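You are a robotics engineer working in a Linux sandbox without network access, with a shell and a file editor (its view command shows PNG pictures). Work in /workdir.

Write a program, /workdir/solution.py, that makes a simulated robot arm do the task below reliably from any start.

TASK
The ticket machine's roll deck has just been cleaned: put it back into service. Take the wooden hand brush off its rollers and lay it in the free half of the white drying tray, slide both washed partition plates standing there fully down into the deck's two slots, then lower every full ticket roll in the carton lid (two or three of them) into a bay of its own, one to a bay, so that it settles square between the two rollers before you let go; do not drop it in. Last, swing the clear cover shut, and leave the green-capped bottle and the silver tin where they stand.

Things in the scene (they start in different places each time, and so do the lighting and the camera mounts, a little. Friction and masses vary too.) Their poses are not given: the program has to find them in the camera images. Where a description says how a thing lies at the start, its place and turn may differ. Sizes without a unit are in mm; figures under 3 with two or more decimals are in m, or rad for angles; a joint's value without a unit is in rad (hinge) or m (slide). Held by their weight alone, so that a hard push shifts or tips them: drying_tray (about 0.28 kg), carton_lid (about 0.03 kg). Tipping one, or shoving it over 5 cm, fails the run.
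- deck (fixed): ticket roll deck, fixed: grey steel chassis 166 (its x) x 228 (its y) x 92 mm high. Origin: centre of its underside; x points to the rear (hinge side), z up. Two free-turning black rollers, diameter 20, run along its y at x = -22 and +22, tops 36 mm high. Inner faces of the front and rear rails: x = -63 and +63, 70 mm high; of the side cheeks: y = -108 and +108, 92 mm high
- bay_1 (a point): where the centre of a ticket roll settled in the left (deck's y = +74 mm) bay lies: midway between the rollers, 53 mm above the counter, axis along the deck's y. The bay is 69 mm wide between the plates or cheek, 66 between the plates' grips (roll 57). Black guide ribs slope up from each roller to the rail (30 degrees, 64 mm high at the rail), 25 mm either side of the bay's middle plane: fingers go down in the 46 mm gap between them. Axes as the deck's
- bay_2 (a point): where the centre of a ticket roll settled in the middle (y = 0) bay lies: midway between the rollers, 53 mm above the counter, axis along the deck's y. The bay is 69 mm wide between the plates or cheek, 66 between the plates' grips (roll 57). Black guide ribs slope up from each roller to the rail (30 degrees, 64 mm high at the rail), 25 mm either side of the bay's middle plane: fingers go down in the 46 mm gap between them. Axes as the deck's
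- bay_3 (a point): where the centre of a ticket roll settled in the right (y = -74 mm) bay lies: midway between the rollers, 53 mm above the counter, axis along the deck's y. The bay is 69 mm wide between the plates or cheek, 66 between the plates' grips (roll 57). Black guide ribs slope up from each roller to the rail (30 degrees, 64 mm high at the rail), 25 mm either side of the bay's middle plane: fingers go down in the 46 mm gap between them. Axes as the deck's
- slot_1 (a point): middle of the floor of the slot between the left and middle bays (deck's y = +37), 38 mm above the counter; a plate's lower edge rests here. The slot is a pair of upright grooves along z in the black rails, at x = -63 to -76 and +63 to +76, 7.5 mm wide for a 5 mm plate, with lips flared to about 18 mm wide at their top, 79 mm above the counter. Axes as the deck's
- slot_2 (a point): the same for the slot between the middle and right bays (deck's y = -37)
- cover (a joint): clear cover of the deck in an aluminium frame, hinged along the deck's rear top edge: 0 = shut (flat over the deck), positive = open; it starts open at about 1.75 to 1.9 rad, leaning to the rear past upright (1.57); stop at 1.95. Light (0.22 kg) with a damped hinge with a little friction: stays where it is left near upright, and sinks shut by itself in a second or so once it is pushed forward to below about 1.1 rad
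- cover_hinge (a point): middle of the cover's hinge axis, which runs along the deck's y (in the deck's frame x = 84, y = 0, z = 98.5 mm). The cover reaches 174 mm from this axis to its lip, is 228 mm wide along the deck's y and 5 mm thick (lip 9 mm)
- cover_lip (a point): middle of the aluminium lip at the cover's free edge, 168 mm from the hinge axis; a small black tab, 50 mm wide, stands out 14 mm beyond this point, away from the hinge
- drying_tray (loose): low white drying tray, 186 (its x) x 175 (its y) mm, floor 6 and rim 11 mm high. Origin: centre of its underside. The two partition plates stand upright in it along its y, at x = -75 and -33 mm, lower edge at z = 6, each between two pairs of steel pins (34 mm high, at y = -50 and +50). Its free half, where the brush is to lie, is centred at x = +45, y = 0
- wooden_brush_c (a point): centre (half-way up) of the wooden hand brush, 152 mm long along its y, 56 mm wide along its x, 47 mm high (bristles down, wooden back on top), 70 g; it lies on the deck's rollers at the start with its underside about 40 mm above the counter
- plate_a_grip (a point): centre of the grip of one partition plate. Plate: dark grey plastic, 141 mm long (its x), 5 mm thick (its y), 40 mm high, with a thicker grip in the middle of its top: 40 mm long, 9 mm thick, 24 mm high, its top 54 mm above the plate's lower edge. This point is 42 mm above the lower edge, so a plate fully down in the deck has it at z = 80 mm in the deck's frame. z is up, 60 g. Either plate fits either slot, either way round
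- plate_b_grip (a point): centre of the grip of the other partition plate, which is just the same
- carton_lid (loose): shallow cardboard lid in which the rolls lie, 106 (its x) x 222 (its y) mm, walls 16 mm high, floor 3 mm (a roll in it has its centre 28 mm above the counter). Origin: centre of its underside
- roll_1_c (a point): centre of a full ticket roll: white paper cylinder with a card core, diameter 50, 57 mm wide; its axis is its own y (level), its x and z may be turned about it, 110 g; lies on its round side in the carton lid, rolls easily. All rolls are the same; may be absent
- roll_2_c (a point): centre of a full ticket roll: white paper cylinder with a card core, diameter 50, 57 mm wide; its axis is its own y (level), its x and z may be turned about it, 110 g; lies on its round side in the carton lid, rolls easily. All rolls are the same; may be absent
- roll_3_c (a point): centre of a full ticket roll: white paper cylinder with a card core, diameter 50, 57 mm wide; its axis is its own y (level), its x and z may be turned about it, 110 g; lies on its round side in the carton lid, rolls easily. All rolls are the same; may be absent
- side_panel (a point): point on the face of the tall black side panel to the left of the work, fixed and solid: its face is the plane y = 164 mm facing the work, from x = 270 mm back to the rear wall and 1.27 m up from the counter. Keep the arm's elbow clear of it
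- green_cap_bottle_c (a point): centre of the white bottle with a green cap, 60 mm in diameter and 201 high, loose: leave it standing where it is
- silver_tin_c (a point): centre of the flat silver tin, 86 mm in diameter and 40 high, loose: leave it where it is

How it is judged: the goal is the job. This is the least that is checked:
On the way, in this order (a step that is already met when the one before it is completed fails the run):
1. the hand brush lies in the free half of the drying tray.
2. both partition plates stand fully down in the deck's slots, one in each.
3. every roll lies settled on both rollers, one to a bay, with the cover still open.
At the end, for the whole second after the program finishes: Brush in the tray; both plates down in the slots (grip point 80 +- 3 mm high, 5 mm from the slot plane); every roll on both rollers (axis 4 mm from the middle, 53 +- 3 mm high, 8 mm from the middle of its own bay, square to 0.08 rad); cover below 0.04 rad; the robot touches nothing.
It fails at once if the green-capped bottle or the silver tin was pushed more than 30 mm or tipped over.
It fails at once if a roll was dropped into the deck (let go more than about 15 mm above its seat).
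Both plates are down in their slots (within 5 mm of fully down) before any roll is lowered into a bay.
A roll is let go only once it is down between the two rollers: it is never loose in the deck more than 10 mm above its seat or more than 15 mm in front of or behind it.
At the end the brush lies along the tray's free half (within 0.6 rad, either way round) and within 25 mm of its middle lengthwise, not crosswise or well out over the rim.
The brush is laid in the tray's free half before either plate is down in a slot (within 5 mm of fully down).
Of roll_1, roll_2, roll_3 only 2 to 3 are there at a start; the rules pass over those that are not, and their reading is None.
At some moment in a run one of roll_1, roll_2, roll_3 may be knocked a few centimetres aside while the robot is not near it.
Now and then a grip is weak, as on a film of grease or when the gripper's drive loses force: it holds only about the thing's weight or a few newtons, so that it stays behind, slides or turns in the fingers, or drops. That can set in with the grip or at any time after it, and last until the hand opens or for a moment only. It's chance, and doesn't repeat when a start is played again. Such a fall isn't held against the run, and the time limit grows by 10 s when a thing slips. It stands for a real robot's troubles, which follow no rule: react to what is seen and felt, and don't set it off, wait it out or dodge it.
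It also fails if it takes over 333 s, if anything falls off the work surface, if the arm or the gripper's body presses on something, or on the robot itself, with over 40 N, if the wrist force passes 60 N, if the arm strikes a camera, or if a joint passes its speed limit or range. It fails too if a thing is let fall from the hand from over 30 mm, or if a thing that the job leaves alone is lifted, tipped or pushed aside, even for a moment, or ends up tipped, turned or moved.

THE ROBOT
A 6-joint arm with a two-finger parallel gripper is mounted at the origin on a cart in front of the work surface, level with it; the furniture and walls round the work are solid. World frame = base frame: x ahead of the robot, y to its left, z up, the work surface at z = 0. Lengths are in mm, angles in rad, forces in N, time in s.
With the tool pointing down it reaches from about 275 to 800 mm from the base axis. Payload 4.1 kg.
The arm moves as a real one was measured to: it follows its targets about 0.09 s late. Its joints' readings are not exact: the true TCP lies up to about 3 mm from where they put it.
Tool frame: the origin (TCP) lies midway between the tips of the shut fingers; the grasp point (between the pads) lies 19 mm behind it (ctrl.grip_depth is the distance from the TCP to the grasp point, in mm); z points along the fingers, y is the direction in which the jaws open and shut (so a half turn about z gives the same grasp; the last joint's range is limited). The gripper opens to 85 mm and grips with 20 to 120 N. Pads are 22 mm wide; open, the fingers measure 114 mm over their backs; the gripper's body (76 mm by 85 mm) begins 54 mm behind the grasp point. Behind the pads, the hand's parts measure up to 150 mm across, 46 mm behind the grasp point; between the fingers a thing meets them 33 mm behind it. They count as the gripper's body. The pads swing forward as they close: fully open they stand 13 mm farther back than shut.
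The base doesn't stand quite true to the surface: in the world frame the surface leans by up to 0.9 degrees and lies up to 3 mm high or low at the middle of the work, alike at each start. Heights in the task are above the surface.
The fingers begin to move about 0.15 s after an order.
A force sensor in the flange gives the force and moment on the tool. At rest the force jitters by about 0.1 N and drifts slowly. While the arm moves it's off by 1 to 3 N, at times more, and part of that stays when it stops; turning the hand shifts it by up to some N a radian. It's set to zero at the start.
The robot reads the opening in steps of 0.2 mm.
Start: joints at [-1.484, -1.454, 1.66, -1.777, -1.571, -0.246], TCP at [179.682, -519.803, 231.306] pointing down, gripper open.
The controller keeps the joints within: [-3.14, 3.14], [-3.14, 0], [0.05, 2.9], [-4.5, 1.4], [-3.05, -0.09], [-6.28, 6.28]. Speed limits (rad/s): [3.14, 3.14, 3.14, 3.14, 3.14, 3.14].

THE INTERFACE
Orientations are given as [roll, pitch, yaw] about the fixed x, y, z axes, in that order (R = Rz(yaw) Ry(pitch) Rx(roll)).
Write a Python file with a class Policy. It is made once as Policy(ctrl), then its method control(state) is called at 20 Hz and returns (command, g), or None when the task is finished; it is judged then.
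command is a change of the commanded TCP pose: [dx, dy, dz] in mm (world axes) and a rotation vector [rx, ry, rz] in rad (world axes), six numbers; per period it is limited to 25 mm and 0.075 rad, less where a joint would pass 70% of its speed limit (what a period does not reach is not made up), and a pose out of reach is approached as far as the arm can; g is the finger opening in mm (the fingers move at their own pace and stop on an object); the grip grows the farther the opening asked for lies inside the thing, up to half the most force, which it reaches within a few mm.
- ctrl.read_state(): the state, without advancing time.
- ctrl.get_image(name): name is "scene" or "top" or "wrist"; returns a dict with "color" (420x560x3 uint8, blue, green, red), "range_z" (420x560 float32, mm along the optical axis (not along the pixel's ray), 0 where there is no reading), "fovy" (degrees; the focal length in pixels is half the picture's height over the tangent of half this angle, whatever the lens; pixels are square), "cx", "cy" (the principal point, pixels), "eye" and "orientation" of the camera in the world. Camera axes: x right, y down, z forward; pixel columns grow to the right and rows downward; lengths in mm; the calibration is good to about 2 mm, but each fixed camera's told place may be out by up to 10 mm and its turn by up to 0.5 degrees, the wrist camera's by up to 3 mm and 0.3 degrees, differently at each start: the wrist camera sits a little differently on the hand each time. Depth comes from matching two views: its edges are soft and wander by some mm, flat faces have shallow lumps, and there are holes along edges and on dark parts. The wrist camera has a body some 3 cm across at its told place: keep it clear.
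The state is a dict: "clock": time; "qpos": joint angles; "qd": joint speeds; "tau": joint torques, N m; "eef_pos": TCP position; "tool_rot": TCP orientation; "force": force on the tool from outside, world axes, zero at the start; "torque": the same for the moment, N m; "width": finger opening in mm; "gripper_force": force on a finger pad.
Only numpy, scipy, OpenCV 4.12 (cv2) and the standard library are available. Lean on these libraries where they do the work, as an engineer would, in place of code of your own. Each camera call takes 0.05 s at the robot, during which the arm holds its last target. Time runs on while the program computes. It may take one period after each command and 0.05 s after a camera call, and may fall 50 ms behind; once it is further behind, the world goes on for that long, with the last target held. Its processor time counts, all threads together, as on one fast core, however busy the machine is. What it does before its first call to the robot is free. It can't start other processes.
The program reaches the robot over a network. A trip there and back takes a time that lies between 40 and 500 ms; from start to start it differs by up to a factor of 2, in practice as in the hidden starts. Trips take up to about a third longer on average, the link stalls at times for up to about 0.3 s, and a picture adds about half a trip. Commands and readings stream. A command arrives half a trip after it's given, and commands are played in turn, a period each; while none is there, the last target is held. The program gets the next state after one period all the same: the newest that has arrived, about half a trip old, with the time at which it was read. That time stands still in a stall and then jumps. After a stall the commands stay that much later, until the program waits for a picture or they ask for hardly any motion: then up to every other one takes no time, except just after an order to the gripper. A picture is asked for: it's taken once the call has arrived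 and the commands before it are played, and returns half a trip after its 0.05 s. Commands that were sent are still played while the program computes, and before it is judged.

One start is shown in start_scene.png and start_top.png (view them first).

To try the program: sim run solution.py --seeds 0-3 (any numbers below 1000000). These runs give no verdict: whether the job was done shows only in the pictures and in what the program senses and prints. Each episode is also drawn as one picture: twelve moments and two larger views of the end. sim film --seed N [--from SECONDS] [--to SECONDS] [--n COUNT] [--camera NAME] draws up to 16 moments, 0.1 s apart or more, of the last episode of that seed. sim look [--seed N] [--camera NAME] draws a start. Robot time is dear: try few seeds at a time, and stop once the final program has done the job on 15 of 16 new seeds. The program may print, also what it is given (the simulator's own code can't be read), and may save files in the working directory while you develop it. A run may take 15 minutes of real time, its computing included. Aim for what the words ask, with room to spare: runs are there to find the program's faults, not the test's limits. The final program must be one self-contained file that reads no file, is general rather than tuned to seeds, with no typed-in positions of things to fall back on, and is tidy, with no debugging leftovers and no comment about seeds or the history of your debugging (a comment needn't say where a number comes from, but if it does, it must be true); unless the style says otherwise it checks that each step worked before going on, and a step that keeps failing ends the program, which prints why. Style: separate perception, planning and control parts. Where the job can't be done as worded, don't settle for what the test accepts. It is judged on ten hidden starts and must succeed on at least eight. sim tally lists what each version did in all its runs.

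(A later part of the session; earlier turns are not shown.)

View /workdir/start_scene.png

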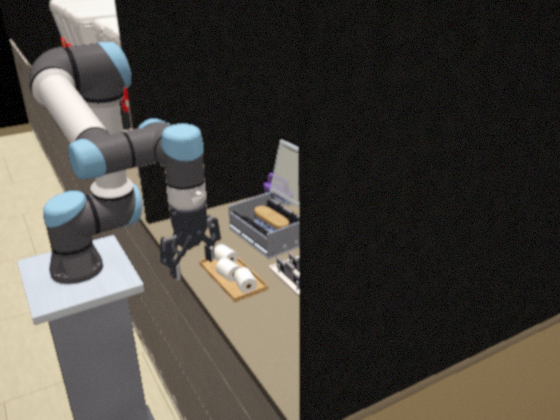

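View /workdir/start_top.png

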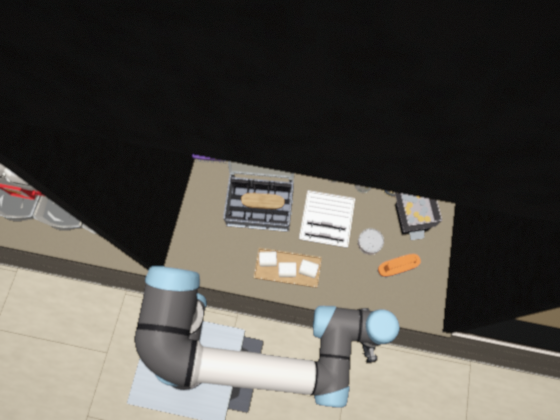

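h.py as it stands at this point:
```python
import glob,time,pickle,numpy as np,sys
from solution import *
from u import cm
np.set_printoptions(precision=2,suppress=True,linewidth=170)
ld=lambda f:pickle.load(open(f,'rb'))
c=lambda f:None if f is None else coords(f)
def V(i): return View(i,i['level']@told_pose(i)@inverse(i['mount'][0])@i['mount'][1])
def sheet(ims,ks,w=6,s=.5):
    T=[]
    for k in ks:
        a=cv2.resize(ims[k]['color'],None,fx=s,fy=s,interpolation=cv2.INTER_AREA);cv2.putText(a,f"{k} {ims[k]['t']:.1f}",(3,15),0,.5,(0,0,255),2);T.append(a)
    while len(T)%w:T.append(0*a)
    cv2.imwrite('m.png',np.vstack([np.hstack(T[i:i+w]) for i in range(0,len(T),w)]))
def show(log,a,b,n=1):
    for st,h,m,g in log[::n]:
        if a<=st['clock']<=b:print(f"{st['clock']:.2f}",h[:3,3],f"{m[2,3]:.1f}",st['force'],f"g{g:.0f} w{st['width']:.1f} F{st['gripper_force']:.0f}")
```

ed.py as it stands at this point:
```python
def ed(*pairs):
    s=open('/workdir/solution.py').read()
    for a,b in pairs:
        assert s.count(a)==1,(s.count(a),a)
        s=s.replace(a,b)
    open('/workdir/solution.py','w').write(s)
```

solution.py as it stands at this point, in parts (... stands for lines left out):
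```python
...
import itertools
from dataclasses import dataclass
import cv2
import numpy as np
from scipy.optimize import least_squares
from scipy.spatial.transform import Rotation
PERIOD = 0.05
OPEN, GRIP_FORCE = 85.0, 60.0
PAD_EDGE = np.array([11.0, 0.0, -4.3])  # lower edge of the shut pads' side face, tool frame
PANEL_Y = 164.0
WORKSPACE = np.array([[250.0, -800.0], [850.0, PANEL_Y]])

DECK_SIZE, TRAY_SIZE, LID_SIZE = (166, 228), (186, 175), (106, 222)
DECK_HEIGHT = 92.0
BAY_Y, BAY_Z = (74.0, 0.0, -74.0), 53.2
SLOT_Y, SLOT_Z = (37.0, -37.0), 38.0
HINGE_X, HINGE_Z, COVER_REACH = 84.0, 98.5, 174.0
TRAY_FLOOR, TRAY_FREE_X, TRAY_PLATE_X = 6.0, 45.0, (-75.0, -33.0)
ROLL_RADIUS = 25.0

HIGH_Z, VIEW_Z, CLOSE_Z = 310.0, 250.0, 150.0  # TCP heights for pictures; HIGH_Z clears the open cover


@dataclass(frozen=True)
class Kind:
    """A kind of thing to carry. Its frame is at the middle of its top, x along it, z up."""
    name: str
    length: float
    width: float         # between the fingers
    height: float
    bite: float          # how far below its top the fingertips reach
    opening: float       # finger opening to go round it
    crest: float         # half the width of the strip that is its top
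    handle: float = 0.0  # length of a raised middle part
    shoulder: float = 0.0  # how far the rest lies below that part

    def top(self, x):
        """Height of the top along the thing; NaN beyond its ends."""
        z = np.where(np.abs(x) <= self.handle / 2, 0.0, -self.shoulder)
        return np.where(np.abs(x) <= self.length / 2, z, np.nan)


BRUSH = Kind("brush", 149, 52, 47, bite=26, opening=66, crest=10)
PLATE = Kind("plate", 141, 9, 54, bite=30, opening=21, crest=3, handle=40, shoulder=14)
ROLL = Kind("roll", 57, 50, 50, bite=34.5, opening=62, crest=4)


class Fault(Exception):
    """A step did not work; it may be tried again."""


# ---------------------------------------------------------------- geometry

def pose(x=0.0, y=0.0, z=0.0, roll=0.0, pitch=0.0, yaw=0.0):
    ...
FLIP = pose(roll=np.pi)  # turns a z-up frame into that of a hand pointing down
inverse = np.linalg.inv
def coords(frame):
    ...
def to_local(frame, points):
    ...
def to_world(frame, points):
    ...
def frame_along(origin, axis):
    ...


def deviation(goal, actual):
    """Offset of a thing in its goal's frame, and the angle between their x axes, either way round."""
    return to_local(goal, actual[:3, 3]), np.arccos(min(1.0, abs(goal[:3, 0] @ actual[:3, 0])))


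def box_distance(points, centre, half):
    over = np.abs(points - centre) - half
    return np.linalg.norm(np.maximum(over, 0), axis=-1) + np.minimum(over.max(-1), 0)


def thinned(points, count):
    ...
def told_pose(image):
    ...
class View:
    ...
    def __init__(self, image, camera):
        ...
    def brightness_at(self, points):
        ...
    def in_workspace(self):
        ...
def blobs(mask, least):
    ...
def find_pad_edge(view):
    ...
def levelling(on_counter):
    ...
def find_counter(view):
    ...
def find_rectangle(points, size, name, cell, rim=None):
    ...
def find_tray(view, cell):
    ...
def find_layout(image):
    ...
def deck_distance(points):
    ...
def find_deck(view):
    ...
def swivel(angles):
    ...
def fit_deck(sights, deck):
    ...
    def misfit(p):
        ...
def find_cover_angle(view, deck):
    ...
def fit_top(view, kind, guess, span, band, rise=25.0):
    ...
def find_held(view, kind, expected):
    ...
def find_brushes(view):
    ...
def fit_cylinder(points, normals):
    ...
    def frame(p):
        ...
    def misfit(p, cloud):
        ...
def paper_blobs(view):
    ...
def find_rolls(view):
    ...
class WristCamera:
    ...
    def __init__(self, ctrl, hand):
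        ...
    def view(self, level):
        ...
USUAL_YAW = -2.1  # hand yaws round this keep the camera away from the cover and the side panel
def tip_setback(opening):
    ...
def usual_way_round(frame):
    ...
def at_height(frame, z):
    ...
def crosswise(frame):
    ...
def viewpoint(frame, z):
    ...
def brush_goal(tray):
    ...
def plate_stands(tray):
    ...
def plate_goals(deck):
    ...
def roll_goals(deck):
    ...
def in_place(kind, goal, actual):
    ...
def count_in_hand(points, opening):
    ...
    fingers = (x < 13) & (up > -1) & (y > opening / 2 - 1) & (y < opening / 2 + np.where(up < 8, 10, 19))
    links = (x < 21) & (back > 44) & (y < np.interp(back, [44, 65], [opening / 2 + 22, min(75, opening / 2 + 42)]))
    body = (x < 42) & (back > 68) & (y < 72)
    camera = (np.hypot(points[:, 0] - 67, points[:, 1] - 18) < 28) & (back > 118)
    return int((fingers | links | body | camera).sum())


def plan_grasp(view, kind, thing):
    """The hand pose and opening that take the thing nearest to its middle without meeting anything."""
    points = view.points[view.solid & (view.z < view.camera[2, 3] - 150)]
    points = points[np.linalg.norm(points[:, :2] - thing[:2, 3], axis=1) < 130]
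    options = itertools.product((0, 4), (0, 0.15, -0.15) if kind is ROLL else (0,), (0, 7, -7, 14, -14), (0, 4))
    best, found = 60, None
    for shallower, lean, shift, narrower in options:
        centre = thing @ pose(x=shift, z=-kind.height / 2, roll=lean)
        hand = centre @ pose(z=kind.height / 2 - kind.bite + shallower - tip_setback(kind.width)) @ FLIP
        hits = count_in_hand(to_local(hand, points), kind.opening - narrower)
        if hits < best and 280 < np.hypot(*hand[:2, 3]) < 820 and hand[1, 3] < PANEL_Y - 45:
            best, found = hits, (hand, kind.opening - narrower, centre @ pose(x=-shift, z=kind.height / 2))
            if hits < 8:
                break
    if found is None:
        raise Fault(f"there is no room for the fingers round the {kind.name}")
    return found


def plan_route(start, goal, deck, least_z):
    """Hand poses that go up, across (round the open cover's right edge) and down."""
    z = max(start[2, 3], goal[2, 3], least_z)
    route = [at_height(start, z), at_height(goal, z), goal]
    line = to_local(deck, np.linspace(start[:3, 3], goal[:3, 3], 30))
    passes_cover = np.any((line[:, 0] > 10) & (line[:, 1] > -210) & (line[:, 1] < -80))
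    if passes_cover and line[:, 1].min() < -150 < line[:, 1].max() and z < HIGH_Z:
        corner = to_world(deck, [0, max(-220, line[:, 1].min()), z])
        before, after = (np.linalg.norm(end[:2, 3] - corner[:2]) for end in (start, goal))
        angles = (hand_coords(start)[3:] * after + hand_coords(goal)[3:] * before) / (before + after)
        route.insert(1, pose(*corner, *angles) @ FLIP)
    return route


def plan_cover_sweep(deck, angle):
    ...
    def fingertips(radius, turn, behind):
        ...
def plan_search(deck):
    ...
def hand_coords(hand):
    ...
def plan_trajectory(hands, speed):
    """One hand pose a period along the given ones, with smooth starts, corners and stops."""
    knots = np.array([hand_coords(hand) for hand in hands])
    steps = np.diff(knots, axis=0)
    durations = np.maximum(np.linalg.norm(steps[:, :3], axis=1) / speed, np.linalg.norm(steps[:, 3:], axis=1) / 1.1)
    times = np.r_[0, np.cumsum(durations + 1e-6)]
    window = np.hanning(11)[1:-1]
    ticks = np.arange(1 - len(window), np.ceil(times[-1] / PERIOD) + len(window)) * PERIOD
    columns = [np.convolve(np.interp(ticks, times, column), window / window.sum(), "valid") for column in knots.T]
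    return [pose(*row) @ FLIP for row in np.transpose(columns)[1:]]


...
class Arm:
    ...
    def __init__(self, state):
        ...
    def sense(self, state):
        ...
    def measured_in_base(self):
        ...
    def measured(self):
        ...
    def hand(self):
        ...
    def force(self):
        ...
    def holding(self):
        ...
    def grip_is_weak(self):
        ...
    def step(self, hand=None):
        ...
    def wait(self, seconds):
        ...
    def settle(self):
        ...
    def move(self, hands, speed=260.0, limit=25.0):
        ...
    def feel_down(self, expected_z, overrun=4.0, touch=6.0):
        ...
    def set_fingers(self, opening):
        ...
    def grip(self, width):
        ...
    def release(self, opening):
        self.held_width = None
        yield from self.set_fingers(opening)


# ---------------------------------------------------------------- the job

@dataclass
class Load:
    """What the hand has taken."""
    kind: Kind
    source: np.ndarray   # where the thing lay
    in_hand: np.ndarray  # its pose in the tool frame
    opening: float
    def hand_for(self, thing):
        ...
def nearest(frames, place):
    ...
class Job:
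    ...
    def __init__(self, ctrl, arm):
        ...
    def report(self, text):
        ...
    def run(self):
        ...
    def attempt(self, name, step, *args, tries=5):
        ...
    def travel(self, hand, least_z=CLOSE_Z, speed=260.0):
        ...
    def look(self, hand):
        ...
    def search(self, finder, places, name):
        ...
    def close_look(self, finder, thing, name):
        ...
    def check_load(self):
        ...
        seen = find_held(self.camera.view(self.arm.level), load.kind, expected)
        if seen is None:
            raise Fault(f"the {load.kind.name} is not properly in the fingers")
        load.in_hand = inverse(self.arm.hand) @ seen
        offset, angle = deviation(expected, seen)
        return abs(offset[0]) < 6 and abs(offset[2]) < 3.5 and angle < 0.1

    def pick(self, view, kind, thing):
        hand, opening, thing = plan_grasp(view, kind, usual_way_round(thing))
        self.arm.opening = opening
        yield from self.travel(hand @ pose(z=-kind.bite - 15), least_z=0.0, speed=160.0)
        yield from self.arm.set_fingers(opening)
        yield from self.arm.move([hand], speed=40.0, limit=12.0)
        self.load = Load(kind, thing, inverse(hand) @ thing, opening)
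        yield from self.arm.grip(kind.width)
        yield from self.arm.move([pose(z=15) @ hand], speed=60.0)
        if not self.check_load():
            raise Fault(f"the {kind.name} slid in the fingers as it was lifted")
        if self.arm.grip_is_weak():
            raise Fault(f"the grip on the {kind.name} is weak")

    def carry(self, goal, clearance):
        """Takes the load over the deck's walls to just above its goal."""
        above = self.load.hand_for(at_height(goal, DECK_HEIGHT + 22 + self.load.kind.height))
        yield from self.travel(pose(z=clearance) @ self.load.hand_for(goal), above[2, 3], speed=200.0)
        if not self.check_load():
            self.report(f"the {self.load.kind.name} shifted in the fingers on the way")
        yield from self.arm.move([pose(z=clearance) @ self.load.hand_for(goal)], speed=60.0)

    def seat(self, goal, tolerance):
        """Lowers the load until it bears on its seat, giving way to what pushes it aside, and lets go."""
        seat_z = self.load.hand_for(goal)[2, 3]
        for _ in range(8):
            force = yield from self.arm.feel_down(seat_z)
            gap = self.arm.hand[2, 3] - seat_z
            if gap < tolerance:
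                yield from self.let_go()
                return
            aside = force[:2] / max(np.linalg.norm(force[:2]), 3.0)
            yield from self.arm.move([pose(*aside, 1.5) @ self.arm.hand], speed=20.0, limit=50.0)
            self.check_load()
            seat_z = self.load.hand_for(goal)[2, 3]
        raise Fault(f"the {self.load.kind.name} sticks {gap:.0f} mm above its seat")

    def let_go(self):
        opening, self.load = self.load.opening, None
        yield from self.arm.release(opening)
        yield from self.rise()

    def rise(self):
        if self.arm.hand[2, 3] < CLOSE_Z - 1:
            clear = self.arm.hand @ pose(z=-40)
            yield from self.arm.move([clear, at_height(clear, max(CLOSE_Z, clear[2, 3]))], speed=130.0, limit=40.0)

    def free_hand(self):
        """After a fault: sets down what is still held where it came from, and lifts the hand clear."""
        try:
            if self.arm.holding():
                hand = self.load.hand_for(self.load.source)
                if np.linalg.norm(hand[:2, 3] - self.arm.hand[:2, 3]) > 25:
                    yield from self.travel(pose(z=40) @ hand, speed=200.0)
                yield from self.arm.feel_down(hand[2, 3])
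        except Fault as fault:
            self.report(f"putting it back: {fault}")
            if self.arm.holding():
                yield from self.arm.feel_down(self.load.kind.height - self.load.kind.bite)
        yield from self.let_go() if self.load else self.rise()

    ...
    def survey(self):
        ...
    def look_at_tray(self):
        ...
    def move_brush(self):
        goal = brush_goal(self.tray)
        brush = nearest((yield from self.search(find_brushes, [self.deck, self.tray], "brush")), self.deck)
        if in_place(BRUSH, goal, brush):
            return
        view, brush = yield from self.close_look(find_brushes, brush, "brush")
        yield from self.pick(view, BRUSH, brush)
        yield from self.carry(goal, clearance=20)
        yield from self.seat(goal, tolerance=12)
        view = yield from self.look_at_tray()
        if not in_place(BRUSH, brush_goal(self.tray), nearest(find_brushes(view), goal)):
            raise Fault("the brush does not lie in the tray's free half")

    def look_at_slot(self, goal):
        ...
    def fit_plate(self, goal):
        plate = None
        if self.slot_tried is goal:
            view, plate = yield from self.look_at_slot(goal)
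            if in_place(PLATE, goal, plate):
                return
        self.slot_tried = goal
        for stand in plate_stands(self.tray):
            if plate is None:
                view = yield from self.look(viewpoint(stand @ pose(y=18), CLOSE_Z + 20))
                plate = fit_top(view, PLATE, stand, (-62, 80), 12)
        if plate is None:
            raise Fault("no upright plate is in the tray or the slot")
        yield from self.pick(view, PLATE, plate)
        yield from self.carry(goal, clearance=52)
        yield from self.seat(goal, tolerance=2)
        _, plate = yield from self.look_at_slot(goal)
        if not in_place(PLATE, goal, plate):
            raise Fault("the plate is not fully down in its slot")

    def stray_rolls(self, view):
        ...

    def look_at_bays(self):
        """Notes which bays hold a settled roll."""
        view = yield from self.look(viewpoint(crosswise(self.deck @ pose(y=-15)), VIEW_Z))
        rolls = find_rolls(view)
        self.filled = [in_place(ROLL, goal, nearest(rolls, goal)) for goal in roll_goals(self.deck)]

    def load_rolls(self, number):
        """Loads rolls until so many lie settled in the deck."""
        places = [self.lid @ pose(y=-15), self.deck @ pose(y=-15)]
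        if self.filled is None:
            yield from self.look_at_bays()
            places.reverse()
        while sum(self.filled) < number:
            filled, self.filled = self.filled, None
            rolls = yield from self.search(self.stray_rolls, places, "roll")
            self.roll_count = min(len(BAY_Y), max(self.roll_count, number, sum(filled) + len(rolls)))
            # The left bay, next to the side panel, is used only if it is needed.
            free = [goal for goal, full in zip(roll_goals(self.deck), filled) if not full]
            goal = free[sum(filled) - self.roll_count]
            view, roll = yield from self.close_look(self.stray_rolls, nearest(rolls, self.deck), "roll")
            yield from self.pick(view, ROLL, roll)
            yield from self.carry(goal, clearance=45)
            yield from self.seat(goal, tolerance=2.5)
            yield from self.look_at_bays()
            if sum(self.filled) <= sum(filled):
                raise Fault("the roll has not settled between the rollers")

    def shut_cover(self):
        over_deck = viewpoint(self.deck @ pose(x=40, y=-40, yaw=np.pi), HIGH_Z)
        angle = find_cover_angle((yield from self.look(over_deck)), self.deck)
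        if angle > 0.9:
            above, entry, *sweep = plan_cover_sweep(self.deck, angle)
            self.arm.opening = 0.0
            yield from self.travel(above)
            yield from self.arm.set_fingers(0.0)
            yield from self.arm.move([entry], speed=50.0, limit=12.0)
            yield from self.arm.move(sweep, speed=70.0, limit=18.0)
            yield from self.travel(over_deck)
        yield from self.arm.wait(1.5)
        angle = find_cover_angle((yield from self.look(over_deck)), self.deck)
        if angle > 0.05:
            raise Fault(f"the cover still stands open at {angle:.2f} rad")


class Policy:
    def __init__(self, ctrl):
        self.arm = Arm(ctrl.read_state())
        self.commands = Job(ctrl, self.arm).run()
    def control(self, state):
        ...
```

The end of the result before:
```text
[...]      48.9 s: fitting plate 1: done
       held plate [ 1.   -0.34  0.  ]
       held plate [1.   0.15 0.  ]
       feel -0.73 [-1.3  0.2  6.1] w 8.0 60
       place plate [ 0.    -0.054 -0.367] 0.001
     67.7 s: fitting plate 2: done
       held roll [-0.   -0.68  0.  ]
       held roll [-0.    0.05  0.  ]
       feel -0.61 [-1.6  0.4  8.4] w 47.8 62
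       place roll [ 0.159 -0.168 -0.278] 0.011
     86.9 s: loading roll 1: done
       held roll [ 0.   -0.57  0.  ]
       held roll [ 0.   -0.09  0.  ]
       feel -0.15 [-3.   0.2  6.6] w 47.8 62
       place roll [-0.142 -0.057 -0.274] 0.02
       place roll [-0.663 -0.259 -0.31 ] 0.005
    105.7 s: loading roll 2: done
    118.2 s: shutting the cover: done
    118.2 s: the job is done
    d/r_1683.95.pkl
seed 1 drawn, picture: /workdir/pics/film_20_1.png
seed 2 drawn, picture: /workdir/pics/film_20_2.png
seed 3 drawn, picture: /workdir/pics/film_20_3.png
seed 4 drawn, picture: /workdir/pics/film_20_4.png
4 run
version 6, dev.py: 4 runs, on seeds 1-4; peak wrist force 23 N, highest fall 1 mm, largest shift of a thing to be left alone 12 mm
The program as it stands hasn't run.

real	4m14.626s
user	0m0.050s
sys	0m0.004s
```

```bash
cd /workdir; cat > ends.py <<'E'
import sys,cv2,numpy as np
T=[]
for f in sys.argv[1:]:
    a=cv2.resize(cv2.imread(f)[675:],(800,300),interpolation=cv2.INTER_AREA);cv2.putText(a,f.split('_')[-1][:-4],(410,50),0,1,(0,255,255),2);T.append(a)
if len(T)%2:T.append(0*a)
cv2.imwrite('m.png',np.vstack([np.hstack(T[i:i+2]) for i in range(0,len(T),2)]))
E
python3 ends.py pics/film_20_*; python3 -c "
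from h import *
for f in ['1689.14','1722.45','1683.95']:
  ims,log=ld(f'd/r_{f}.pkl');print(f,'tray',c(ims[8]['tray']),c(ims[-1]['tray']))
  for k,i in enumerate(ims[2:],2):
    if i['hand'][2,3]>140 and i['hand'][1,3]<-200:
      v=V(i);r=find_rolls(v)
      try:l=c(find_rectangle(v.points[(v.redness>1.22)&(v.z<20)],LID_SIZE,'',2))[[0,1,5]]
      except Fault:l=None
      print(k,round(i['t']),l,*[c(x)[:2] for x in r])
  F=np.array([s['force'] for s,*_ in log]);n=np.linalg.norm(F,axis=1);k=n.argmax();print('peak',log[k][0]['clock'],F[k])
"
```

View /workdir/m.png

```text
1689.14 tray [ 545.   -283.      0.      0.      0.     -0.03] [ 545.   -285.      0.      0.      0.     -0.03]
6 12 [ 353.   -323.     -0.03] [ 363.62 -393.8 ] [ 373.6  -322.51] [ 364.64 -250.59]
7 14 [ 355.   -307.     -0.03] [ 374.82 -323.26] [ 365.68 -251.45]
12 30 [ 355.   -301.     -0.03] [ 374.48 -323.17] [ 365.51 -251.93]
13 32 [ 353. -309.    0.] [ 374.56 -323.26] [ 365.47 -251.56]
17 49 [ 355.   -289.     -0.03] [ 357.8 -247.1] [ 339.46 -301.07]
18 50 [ 367.   -307.      0.06] [ 359.48 -242.26]
22 67 [ 353.   -321.     -0.03] [ 363.56 -392.51] [ 338.38 -300.65] [ 356.6  -246.64]
23 69 [ 355. -297.    0.] [ 357.59 -245.87] [ 339.43 -299.9 ]
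27 87 [ 353.   -319.     -0.03] [ 363.63 -392.66] [ 338.74 -300.56]
28 88 [ 355.   -315.     -0.03] [ 363.77 -392.68] [ 338.99 -300.3 ]
32 106 [ 353.   -319.     -0.03] [ 363.56 -392.83]
33 107 [ 355.   -323.     -0.06] [ 362.85 -393.38]
peak 71.95 [-5.96  4.75 21.51]
1722.45 tray [ 621. -325.    0.    0.    0.    0.] [ 621.   -325.      0.      0.      0.     -0.03]
6 13 [ 367.   -371.     -0.09] [ 375.44 -443.27] [ 392.66 -302.22]
7 15 [ 377.   -353.     -0.06] [ 393.84 -301.49]
12 34 [ 373.   -361.     -0.06] [ 393.77 -301.91]
13 36 [ 377.   -367.     -0.21] [ 395.22 -295.01]
17 56 [ 373.   -353.     -0.21]
18 57 None
22 76 [ 361.   -369.     -0.15] [ 380.92 -421.87] [ 391.54 -301.24]
23 77 [ 367.   -335.     -0.15] [ 391.7  -301.16]
27 96 [ 361.   -369.     -0.15] [ 381.01 -421.95]
28 97 [ 361.   -369.     -0.15] [ 380.34 -422.26]
peak 50.0167 [-9.05  1.34 22.93]
1683.95 tray [ 645.   -321.      0.      0.      0.     -0.03] [ 643.   -321.      0.      0.      0.     -0.03]
6 12 [ 467.   -361.     -0.12] [ 463.12 -430.88] [ 475.68 -287.68]
7 13 [ 471.   -335.     -0.12] [ 476.57 -288.23]
12 31 [ 469.   -351.     -0.12] [ 476.14 -288.81]
13 33 [ 469.   -351.     -0.12] [ 476.49 -288.64]
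17 51 [ 471.   -333.     -0.12] [ 476.41 -288.64]
18 52 [ 471.   -347.     -0.09] [ 476.26 -288.83]
22 70 [ 469.   -359.     -0.12] [ 463.13 -431.07] [ 475.85 -287.61]
23 72 [ 469.   -355.     -0.12] [ 476.61 -287.56]
27 89 [ 469.   -359.     -0.12] [ 463.18 -431.15]
28 90 [ 467.   -361.     -0.12] [ 462.32 -431.72]
peak 83.7583 [-8.25  4.26 20.17]
```

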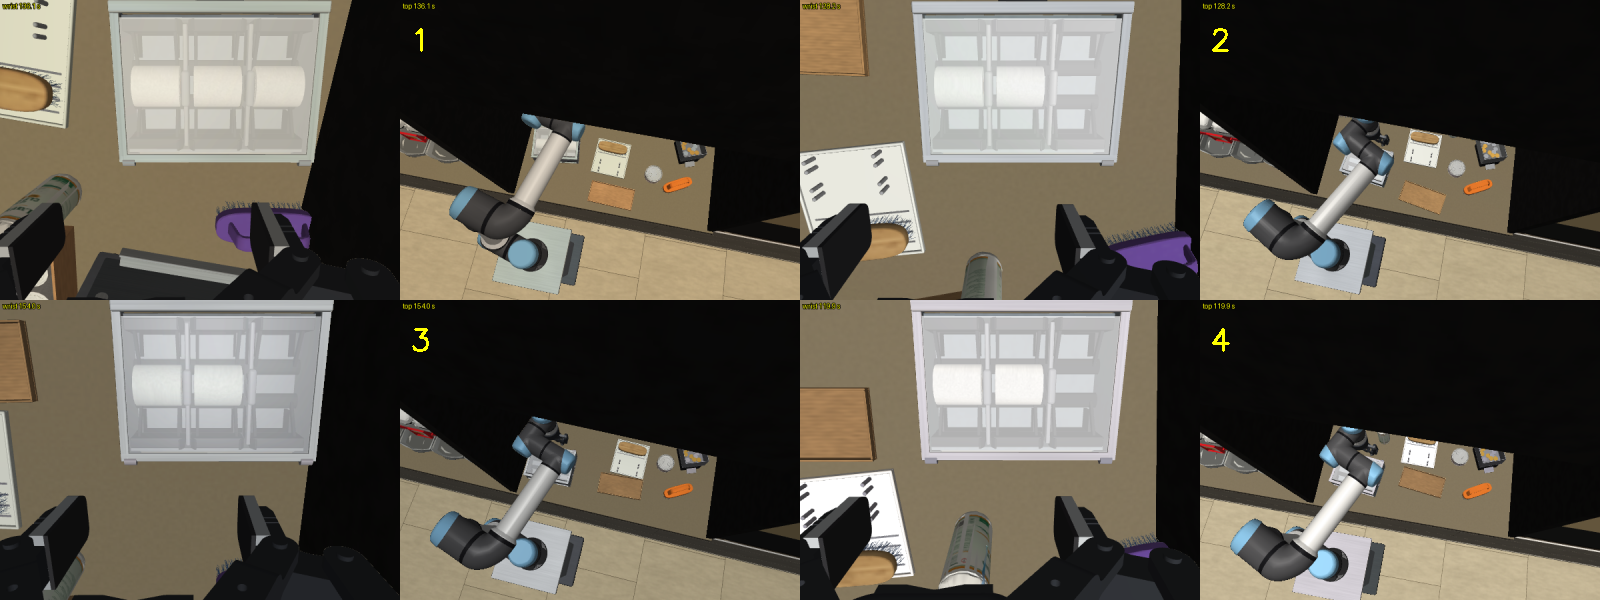

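```bash
cd /workdir; python3 - <<'E'
from ed import ed
s=open('solution.py').read()
def between(a,b): return s[s.index(a):s.index(b)]
ed(
("""opening=62, crest=4)
""","""opening=62, crest=4)
ROLL_BY_ENDS = Kind("roll", 50, 57, 50, bite=28, opening=69, crest=10, rounded=True)
"""),
("""    handle: float = 0.0  # length of a raised middle part
    shoulder: float = 0.0  # how far the rest lies below that part
""","""    handle: float = 0    # length of a raised middle part
    shoulder: float = 0  # how far the rest lies below that part
    rounded: bool = False
"""),
("""        return np.where(np.abs(x) <= self.length / 2, z, np.nan)
""","""        if self.rounded:
            z = np.sqrt(np.maximum((self.length / 2) ** 2 - x ** 2, 0)) - self.length / 2
        return np.where(np.abs(x) <= self.length / 2, z, np.nan)
"""),
(between("def plan_grasp","def plan_route"),'''@dataclass
class Grasp:
    kind: Kind
    source: np.ndarray   # where the thing lay
    in_hand: np.ndarray  # its pose in the tool frame
    opening: float

    def hand_for(self, thing):
        return thing @ inverse(self.in_hand)


def can_take_pose(hand, most_lean):
    """Whether the pose is within reach, upright enough, and keeps hand and wrist off the side panel."""
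    leftmost = to_world(hand, [[0, 0, -370], [0, 35, -65], [0, -35, -65]])[:, 1].max() + 42
    return 280 < np.hypot(*hand[:2, 3]) < 830 and -hand[2, 2] > np.cos(most_lean) and leftmost < PANEL_Y


def plan_grasp(view, kind, thing):
    """The grasp nearest to the thing's middle for which the hand meets nothing, or None."""
    thing = usual_way_round(thing)
    points = view.points[view.solid & (view.z < view.camera[2, 3] - 150)]
    points = points[np.linalg.norm(points[:, :2] - thing[:2, 3], axis=1) < 130]
    leans = (0, 0.2, -0.2) if kind is ROLL else (0,)
    shifts = (0, 5, -5, 9, -9) if kind in (ROLL, PLATE) else (0, 8, -8, 15, -15)
    best, found = 60, None
    for shallower, lean, shift, narrower in itertools.product((0, 4), leans, shifts, (0, 4)):
        top = thing @ pose(z=-kind.height / 2, roll=lean) @ pose(z=kind.height / 2)
        hand = top @ pose(x=shift, z=shallower - kind.bite - tip_setback(kind.width)) @ FLIP
        hits = count_in_hand(to_local(hand, points), kind.opening - narrower)
        if hits < best and can_take_pose(hand, 0.7):
            best, found = hits, Grasp(kind, top, inverse(hand) @ top, kind.opening - narrower)
            if hits < 8:
                break
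    return found


def plan_free_place(lid, rolls):
    """The place for a roll in the carton lid that is farthest from the given ones."""
    places = [crosswise(lid @ pose(y=y, z=LID_FLOOR + ROLL.height)) for y in (0, 50, -50)]
    return max(places, key=lambda place: min((distance(place, roll) for roll in rolls), default=0))


'''),
("ROLL_RADIUS = 25.0","LID_FLOOR, ROLL_RADIUS = 3.0, 25.0"),
(between("@dataclass\nclass Load","class Job"),""),
("def box_distance(",'''def distance(first, second):
    return np.linalg.norm(first[:2, 3] - second[:2, 3])


def nearest(frames, place):
    return min(frames, key=lambda frame: distance(frame, place), default=None)


def box_distance('''),
("axis=1) / 1.1)","axis=1) / 1.3)"),
(between("    def pick(","    def let_go"),'''    def pick(self, view, kind, thing):
        grasp = plan_grasp(view, kind, thing)
        if grasp is None:
            raise Fault(f"there is no room for the fingers round the {kind.name}")
        hand = grasp.hand_for(grasp.source)
        self.arm.opening = grasp.opening
        yield from self.travel(hand @ pose(z=-kind.bite - 20), least_z=0.0, speed=140.0)
        yield from self.arm.set_fingers(grasp.opening)
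        yield from self.arm.move([hand], speed=35.0, limit=10.0)
        self.load = grasp
        yield from self.arm.grip(kind.width)
        yield from self.arm.move([pose(z=15) @ hand], speed=60.0)
        if not self.check_load():
            raise Fault(f"the {kind.name} slid in the fingers as it was lifted")
        if self.arm.grip_is_weak():
            raise Fault(f"the grip on the {kind.name} is weak")

    def carry(self, goal, clearance):
        """Takes the load over the deck's walls to just above its goal."""
        load = self.load
        over_walls = load.hand_for(at_height(goal, DECK_HEIGHT + 22 + load.kind.height))
        yield from self.travel(pose(z=clearance) @ load.hand_for(goal), over_walls[2, 3], speed=220.0)
        if not self.check_load():
            self.report(f"the {load.kind.name} shifted in the fingers on the way")
        if not can_take_pose(load.hand_for(goal), 0.3):
            raise Fault(f"the {load.kind.name} cannot be set down the way it is held")
        yield from self.arm.move([pose(z=clearance) @ load.hand_for(goal)], speed=60.0)

    def seat(self, goal, tolerance):
        """Lowers the load until it bears on its seat, giving way to what pushes it aside."""
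        for _ in range(8):
            seat_z = self.load.hand_for(goal)[2, 3]
            force = yield from self.arm.feel_down(seat_z)
            if not self.arm.holding():
                raise Fault(f"the {self.load.kind.name} slipped out of the fingers as it was lowered")
            gap = self.arm.hand[2, 3] - seat_z
            if gap < tolerance:
                return
            aside = force[:2] / max(np.linalg.norm(force[:2]), 3.0)
            yield from self.arm.move([pose(*aside, 1.5) @ self.arm.hand], speed=20.0, limit=50.0)
            self.check_load()
        raise Fault(f"the {self.load.kind.name} sticks {gap:.0f} mm above its seat")

    def transfer(self, view, kind, thing, goal, clearance, tolerance):
        yield from self.pick(view, kind, thing)
        yield from self.carry(goal, clearance)
        yield from self.seat(goal, tolerance)
        if self.arm.grip_is_weak():
            self.report(f"the grip on the {kind.name} had gone weak")
        yield from self.let_go()

'''),
("""                if np.linalg.norm(hand[:2, 3] - self.arm.hand[:2, 3]) > 25:
                    yield from self.travel(pose(z=40) @ hand, speed=200.0)
                yield from self.arm.feel_down(hand[2, 3])
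""","""                if distance(hand, self.arm.hand) > 25:
                    yield from self.travel(pose(z=45) @ hand, CLOSE_Z + 20, speed=160.0)
                yield from self.seat(self.load.source, tolerance=8)
"""),
("""        yield from self.pick(view, BRUSH, brush)
        yield from self.carry(goal, clearance=20)
        yield from self.seat(goal, tolerance=12)
""","""        yield from self.transfer(view, BRUSH, brush, goal, clearance=35, tolerance=12)
"""),
("""        yield from self.pick(view, PLATE, plate)
        yield from self.carry(goal, clearance=52)
        yield from self.seat(goal, tolerance=2)
""","""        yield from self.transfer(view, PLATE, plate, goal, clearance=56, tolerance=2)
"""),
(between("    def load_rolls","    def shut_cover"),'''    def load_rolls(self, number):
        """Loads rolls until so many lie settled in the deck."""
        places = [self.lid @ pose(y=-15), self.deck @ pose(y=-15)]
        if self.filled is None:
            yield from self.look_at_bays()
            places.reverse()
        while sum(self.filled) < number:
            filled, self.filled = self.filled, None
            view, roll = yield from self.choose_roll(places, sum(filled))
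            # The left bay, next to the side panel, is used only if it is needed.
            free = [goal for goal, full in zip(roll_goals(self.deck), filled) if not full]
            goal = free[sum(filled) - self.roll_count]
            yield from self.transfer(view, ROLL, roll, goal, clearance=45, tolerance=2.5)
            yield from self.look_at_bays()
            if sum(self.filled) <= sum(filled):
                raise Fault("the roll has not settled between the rollers")

    def choose_roll(self, places, loaded):
        """A close view of a roll that can be taken by its round side, nearest the deck first.

        If there is none, or if one that cannot is in the deck, that is first moved to the lid by its ends.
        """
        rolls = yield from self.search(self.stray_rolls, places, "roll")
        rolls.sort(key=lambda roll: distance(roll, self.deck))
        self.roll_count = min(len(BAY_Y), max(self.roll_count, loaded + len(rolls)))
        for roll in rolls:
            view, roll = yield from self.close_look(self.stray_rolls, roll, "roll")
            if plan_grasp(view, ROLL, roll):
                return view, roll
            if box_distance(to_local(self.deck, roll[:3, 3])[:2], 0, np.divide(DECK_SIZE, 2)) < 0:
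                break
        place = plan_free_place(self.lid, [other for other in rolls if distance(other, roll) > ROLL_RADIUS])
        self.report("a roll is hemmed in: moving it to the lid by its ends")
        yield from self.transfer(view, ROLL_BY_ENDS, crosswise(roll), place, clearance=45, tolerance=8)
        return (yield from self.close_look(self.stray_rolls, place, "roll"))

'''),
)
E
python3 - <<'E'
s=open('/workdir/rec.txt').read()
s=s.replace("dict(im, name=n,","dict(im, range_z=(im['range_z']*20).clip(0,65000).astype('u2'), name=n,")
s=s.replace("pickle.dump((s.c.ims, s.log), open(k, 'wb'))","[pickle.dump((s.c.ims[i:i+30], s.log if i == 0 else None), open(k + str(i // 30), 'wb')) for i in range(0, 150, 30)]")
open('/workdir/rec.txt','w').write(s)
open('/workdir/h.py','a').write('''
def run(k):
    P=[ld(f) for f in sorted(glob.glob(f'd/r_{k}.pkl?'))];ims=sum([p[0] for p in P],[])
    for i in ims:i['range_z']=i['range_z'].astype('f')/20
    return ims,P[0][1]
''')
E
cd /workdir; cat solution.py rec.txt > dev.py; sim run dev.py --seeds 5-8 > o.txt; grep -v -e place -e ': done' o.txt; sim tally | tail -2
```

```text
seed 5: ran (121.62 s, 0.82 s of it while the program computed)
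  peaks (forces smoothed over 0.04 s; joint_speed as a share of its limit): {'wrist_N': 17.7, 'joint_speed': 0.57}
  printed:
     11.9 s: there are 2 rolls to load
       held brush [ 0.  -0.5  0. ]
       held brush [ 0.  -0.2  0. ]
       feel 1.27 [-2.1  0.5  6.3] w 49.5 62
       held plate [-0.5  -0.27  0.  ]
       held plate [1. 0. 0.]
       feel -0.78 [-2.2 -0.   8.1] w 8.0 60
       held plate [-0.5  -0.28  0.  ]
       held plate [1.   0.17 0.  ]
       feel -0.55 [-1.5  0.9  6.6] w 8.0 60
       held roll [ 0.   -0.59  0.  ]
       held roll [-0.    0.15  0.03]
       feel -0.01 [-1.2 -0.8  6.8] w 47.8 62
       held roll [ 0.   -0.54  0.  ]
       held roll [-0.    0.09  0.03]
       feel 0.02 [-4.1 -0.4  7.5] w 47.8 62
    119.9 s: the job is done
    d/r_1716.31.pkl
seed 6: ran (158.62 s, 1.02 s of it while the program computed)
  peaks (forces smoothed over 0.04 s; joint_speed as a share of its limit): {'wrist_N': 17.18, 'joint_speed': 0.56}
  printed:
     12.0 s: there are 3 rolls to load
       held brush [ 0.   -2.54  0.  ]
       held brush [ 0.   -0.17  0.  ]
       feel 0.49 [-1.5  0.3  6.5] w 49.1 62
       held plate [-0.5  -4.65  0.  ]
     39.5 s: fitting plate 1: the plate slid in the fingers as it was lifted
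       feel 0.02 [-0.7  1.8  6.6] w 7.8 64
       held plate [1.   0.12 0.  ]
       held plate [ 1.   -0.36  0.  ]
       feel -1.03 [-2.7  0.8  8.3] w 8.2 60
       held plate [ 1.   -0.38  0.  ]
       held plate [-0.    0.51  0.  ]
       feel -0.47 [-1.3 -0.5  7. ] w 8.0 60
       held roll [-0.   -0.87  0.  ]
       held roll [ 0. -0.  0.]
       feel -1.05 [3.2 0.8 7.7] w 47.8 62
       held roll [-0.   -0.89  0.  ]
       held roll [0.   0.04 0.  ]
       feel -0.76 [-1.4  1.1  6.8] w 47.8 62
       held roll [ 0.   -0.72  0.  ]
       held roll [0.   0.04 0.  ]
       feel -0.41 [-3.3  1.6  7.8] w 47.8 62
    156.8 s: the job is done
    d/r_1716.56.pkl
seed 7: ran (142.35 s, 0.86 s of it while the program computed)
  peaks (forces smoothed over 0.04 s; joint_speed as a share of its limit): {'wrist_N': 16.04, 'joint_speed': 0.51}
  printed:
     12.3 s: there are 3 rolls to load
       held brush [-0.   -0.67  0.  ]
       held brush [-0.   -0.17  0.  ]
       feel 1.22 [-1.3  1.5  7.1] w 49.5 62
       held plate [-0.5  -0.46  0.  ]
       held plate [1.   0.06 0.  ]
       feel -1.01 [-1.5  1.   7.1] w 8.2 60
       held plate [ 1.   -0.31  0.  ]
       held plate [-0.5   0.05  0.  ]
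       feel -0.91 [-1.4  0.4  7.5] w 8.2 60
       held roll [ 0.   -0.97  0.  ]
       held roll [0.   0.03 0.  ]
       feel -0.91 [2.4 0.5 6. ] w 47.8 62
       held roll [ 0.  -0.9  0. ]
       held roll [-0.   -0.03  0.  ]
       feel -0.82 [-1.5  0.7  6.8] w 47.8 62
       held roll [ 0.   -0.77  0.  ]
       held roll [-0.   -0.09  0.  ]
       feel -0.31 [-3.4  0.7  6.6] w 47.8 62
    140.7 s: the job is done
    d/r_1685.72.pkl
seed 8: ran (178.61 s, 1.02 s of it while the program computed)
  peaks (forces smoothed over 0.04 s; joint_speed as a share of its limit): {'wrist_N': 23.06, 'joint_speed': 0.56}
  printed:
     12.5 s: there are 3 rolls to load
       held brush [ 0.   -0.87  0.  ]
       held brush [ 0.   -0.22  0.  ]
       feel -0.91 [-0.9  0.5  6.5] w 49.6 62
       held plate [ 1.   -0.23  0.  ]
     42.7 s: fitting plate 1: the load slipped out of the fingers
       held plate [-0.5  -0.67  0.  ]
       held plate [1.   0.12 0.  ]
       feel -1.33 [-1.6  0.6  7.1] w 8.2 60
       held plate [-0.5  -0.07  0.  ]
       held plate [ 1.   -0.36  0.  ]
       feel -1.25 [-1.8  1.2  7.2] w 8.2 60
       held roll [-0.5  -5.29  0.  ]
     95.8 s: loading roll 1: the roll slid in the fingers as it was lifted
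       feel -0.53 [-1.7 -0.2  6.3] w 47.6 62
       held roll [ 0.   -0.93  0.  ]
       held roll [ 0.   -0.09  0.  ]
       feel -1.43 [0.6 0.5 8.4] w 47.8 62
       held roll [ 0.   -0.76  0.03]
       held roll [ 0.   -0.11  0.  ]
       feel -0.86 [-0.5 -1.   7.4] w 47.8 62
       held roll [-0.   -0.95  0.  ]
       held roll [-0.   0.1  0. ]
       feel -0.96 [-1.8  1.4  6.7] w 47.8 62
    176.8 s: the job is done
    d/r_1711.33.pkl
seed 5 drawn, picture: /workdir/pics/film_24_5.png
seed 6 drawn, picture: /workdir/pics/film_24_6.png
seed 7 drawn, picture: /workdir/pics/film_24_7.png
seed 8 drawn, picture: /workdir/pics/film_24_8.png
4 run
version 7, dev.py: 4 runs, on seeds 5-8; peak wrist force 23 N, highest fall 15 mm, largest shift of a thing to be left alone 6 mm
The program as it stands hasn't run.
```

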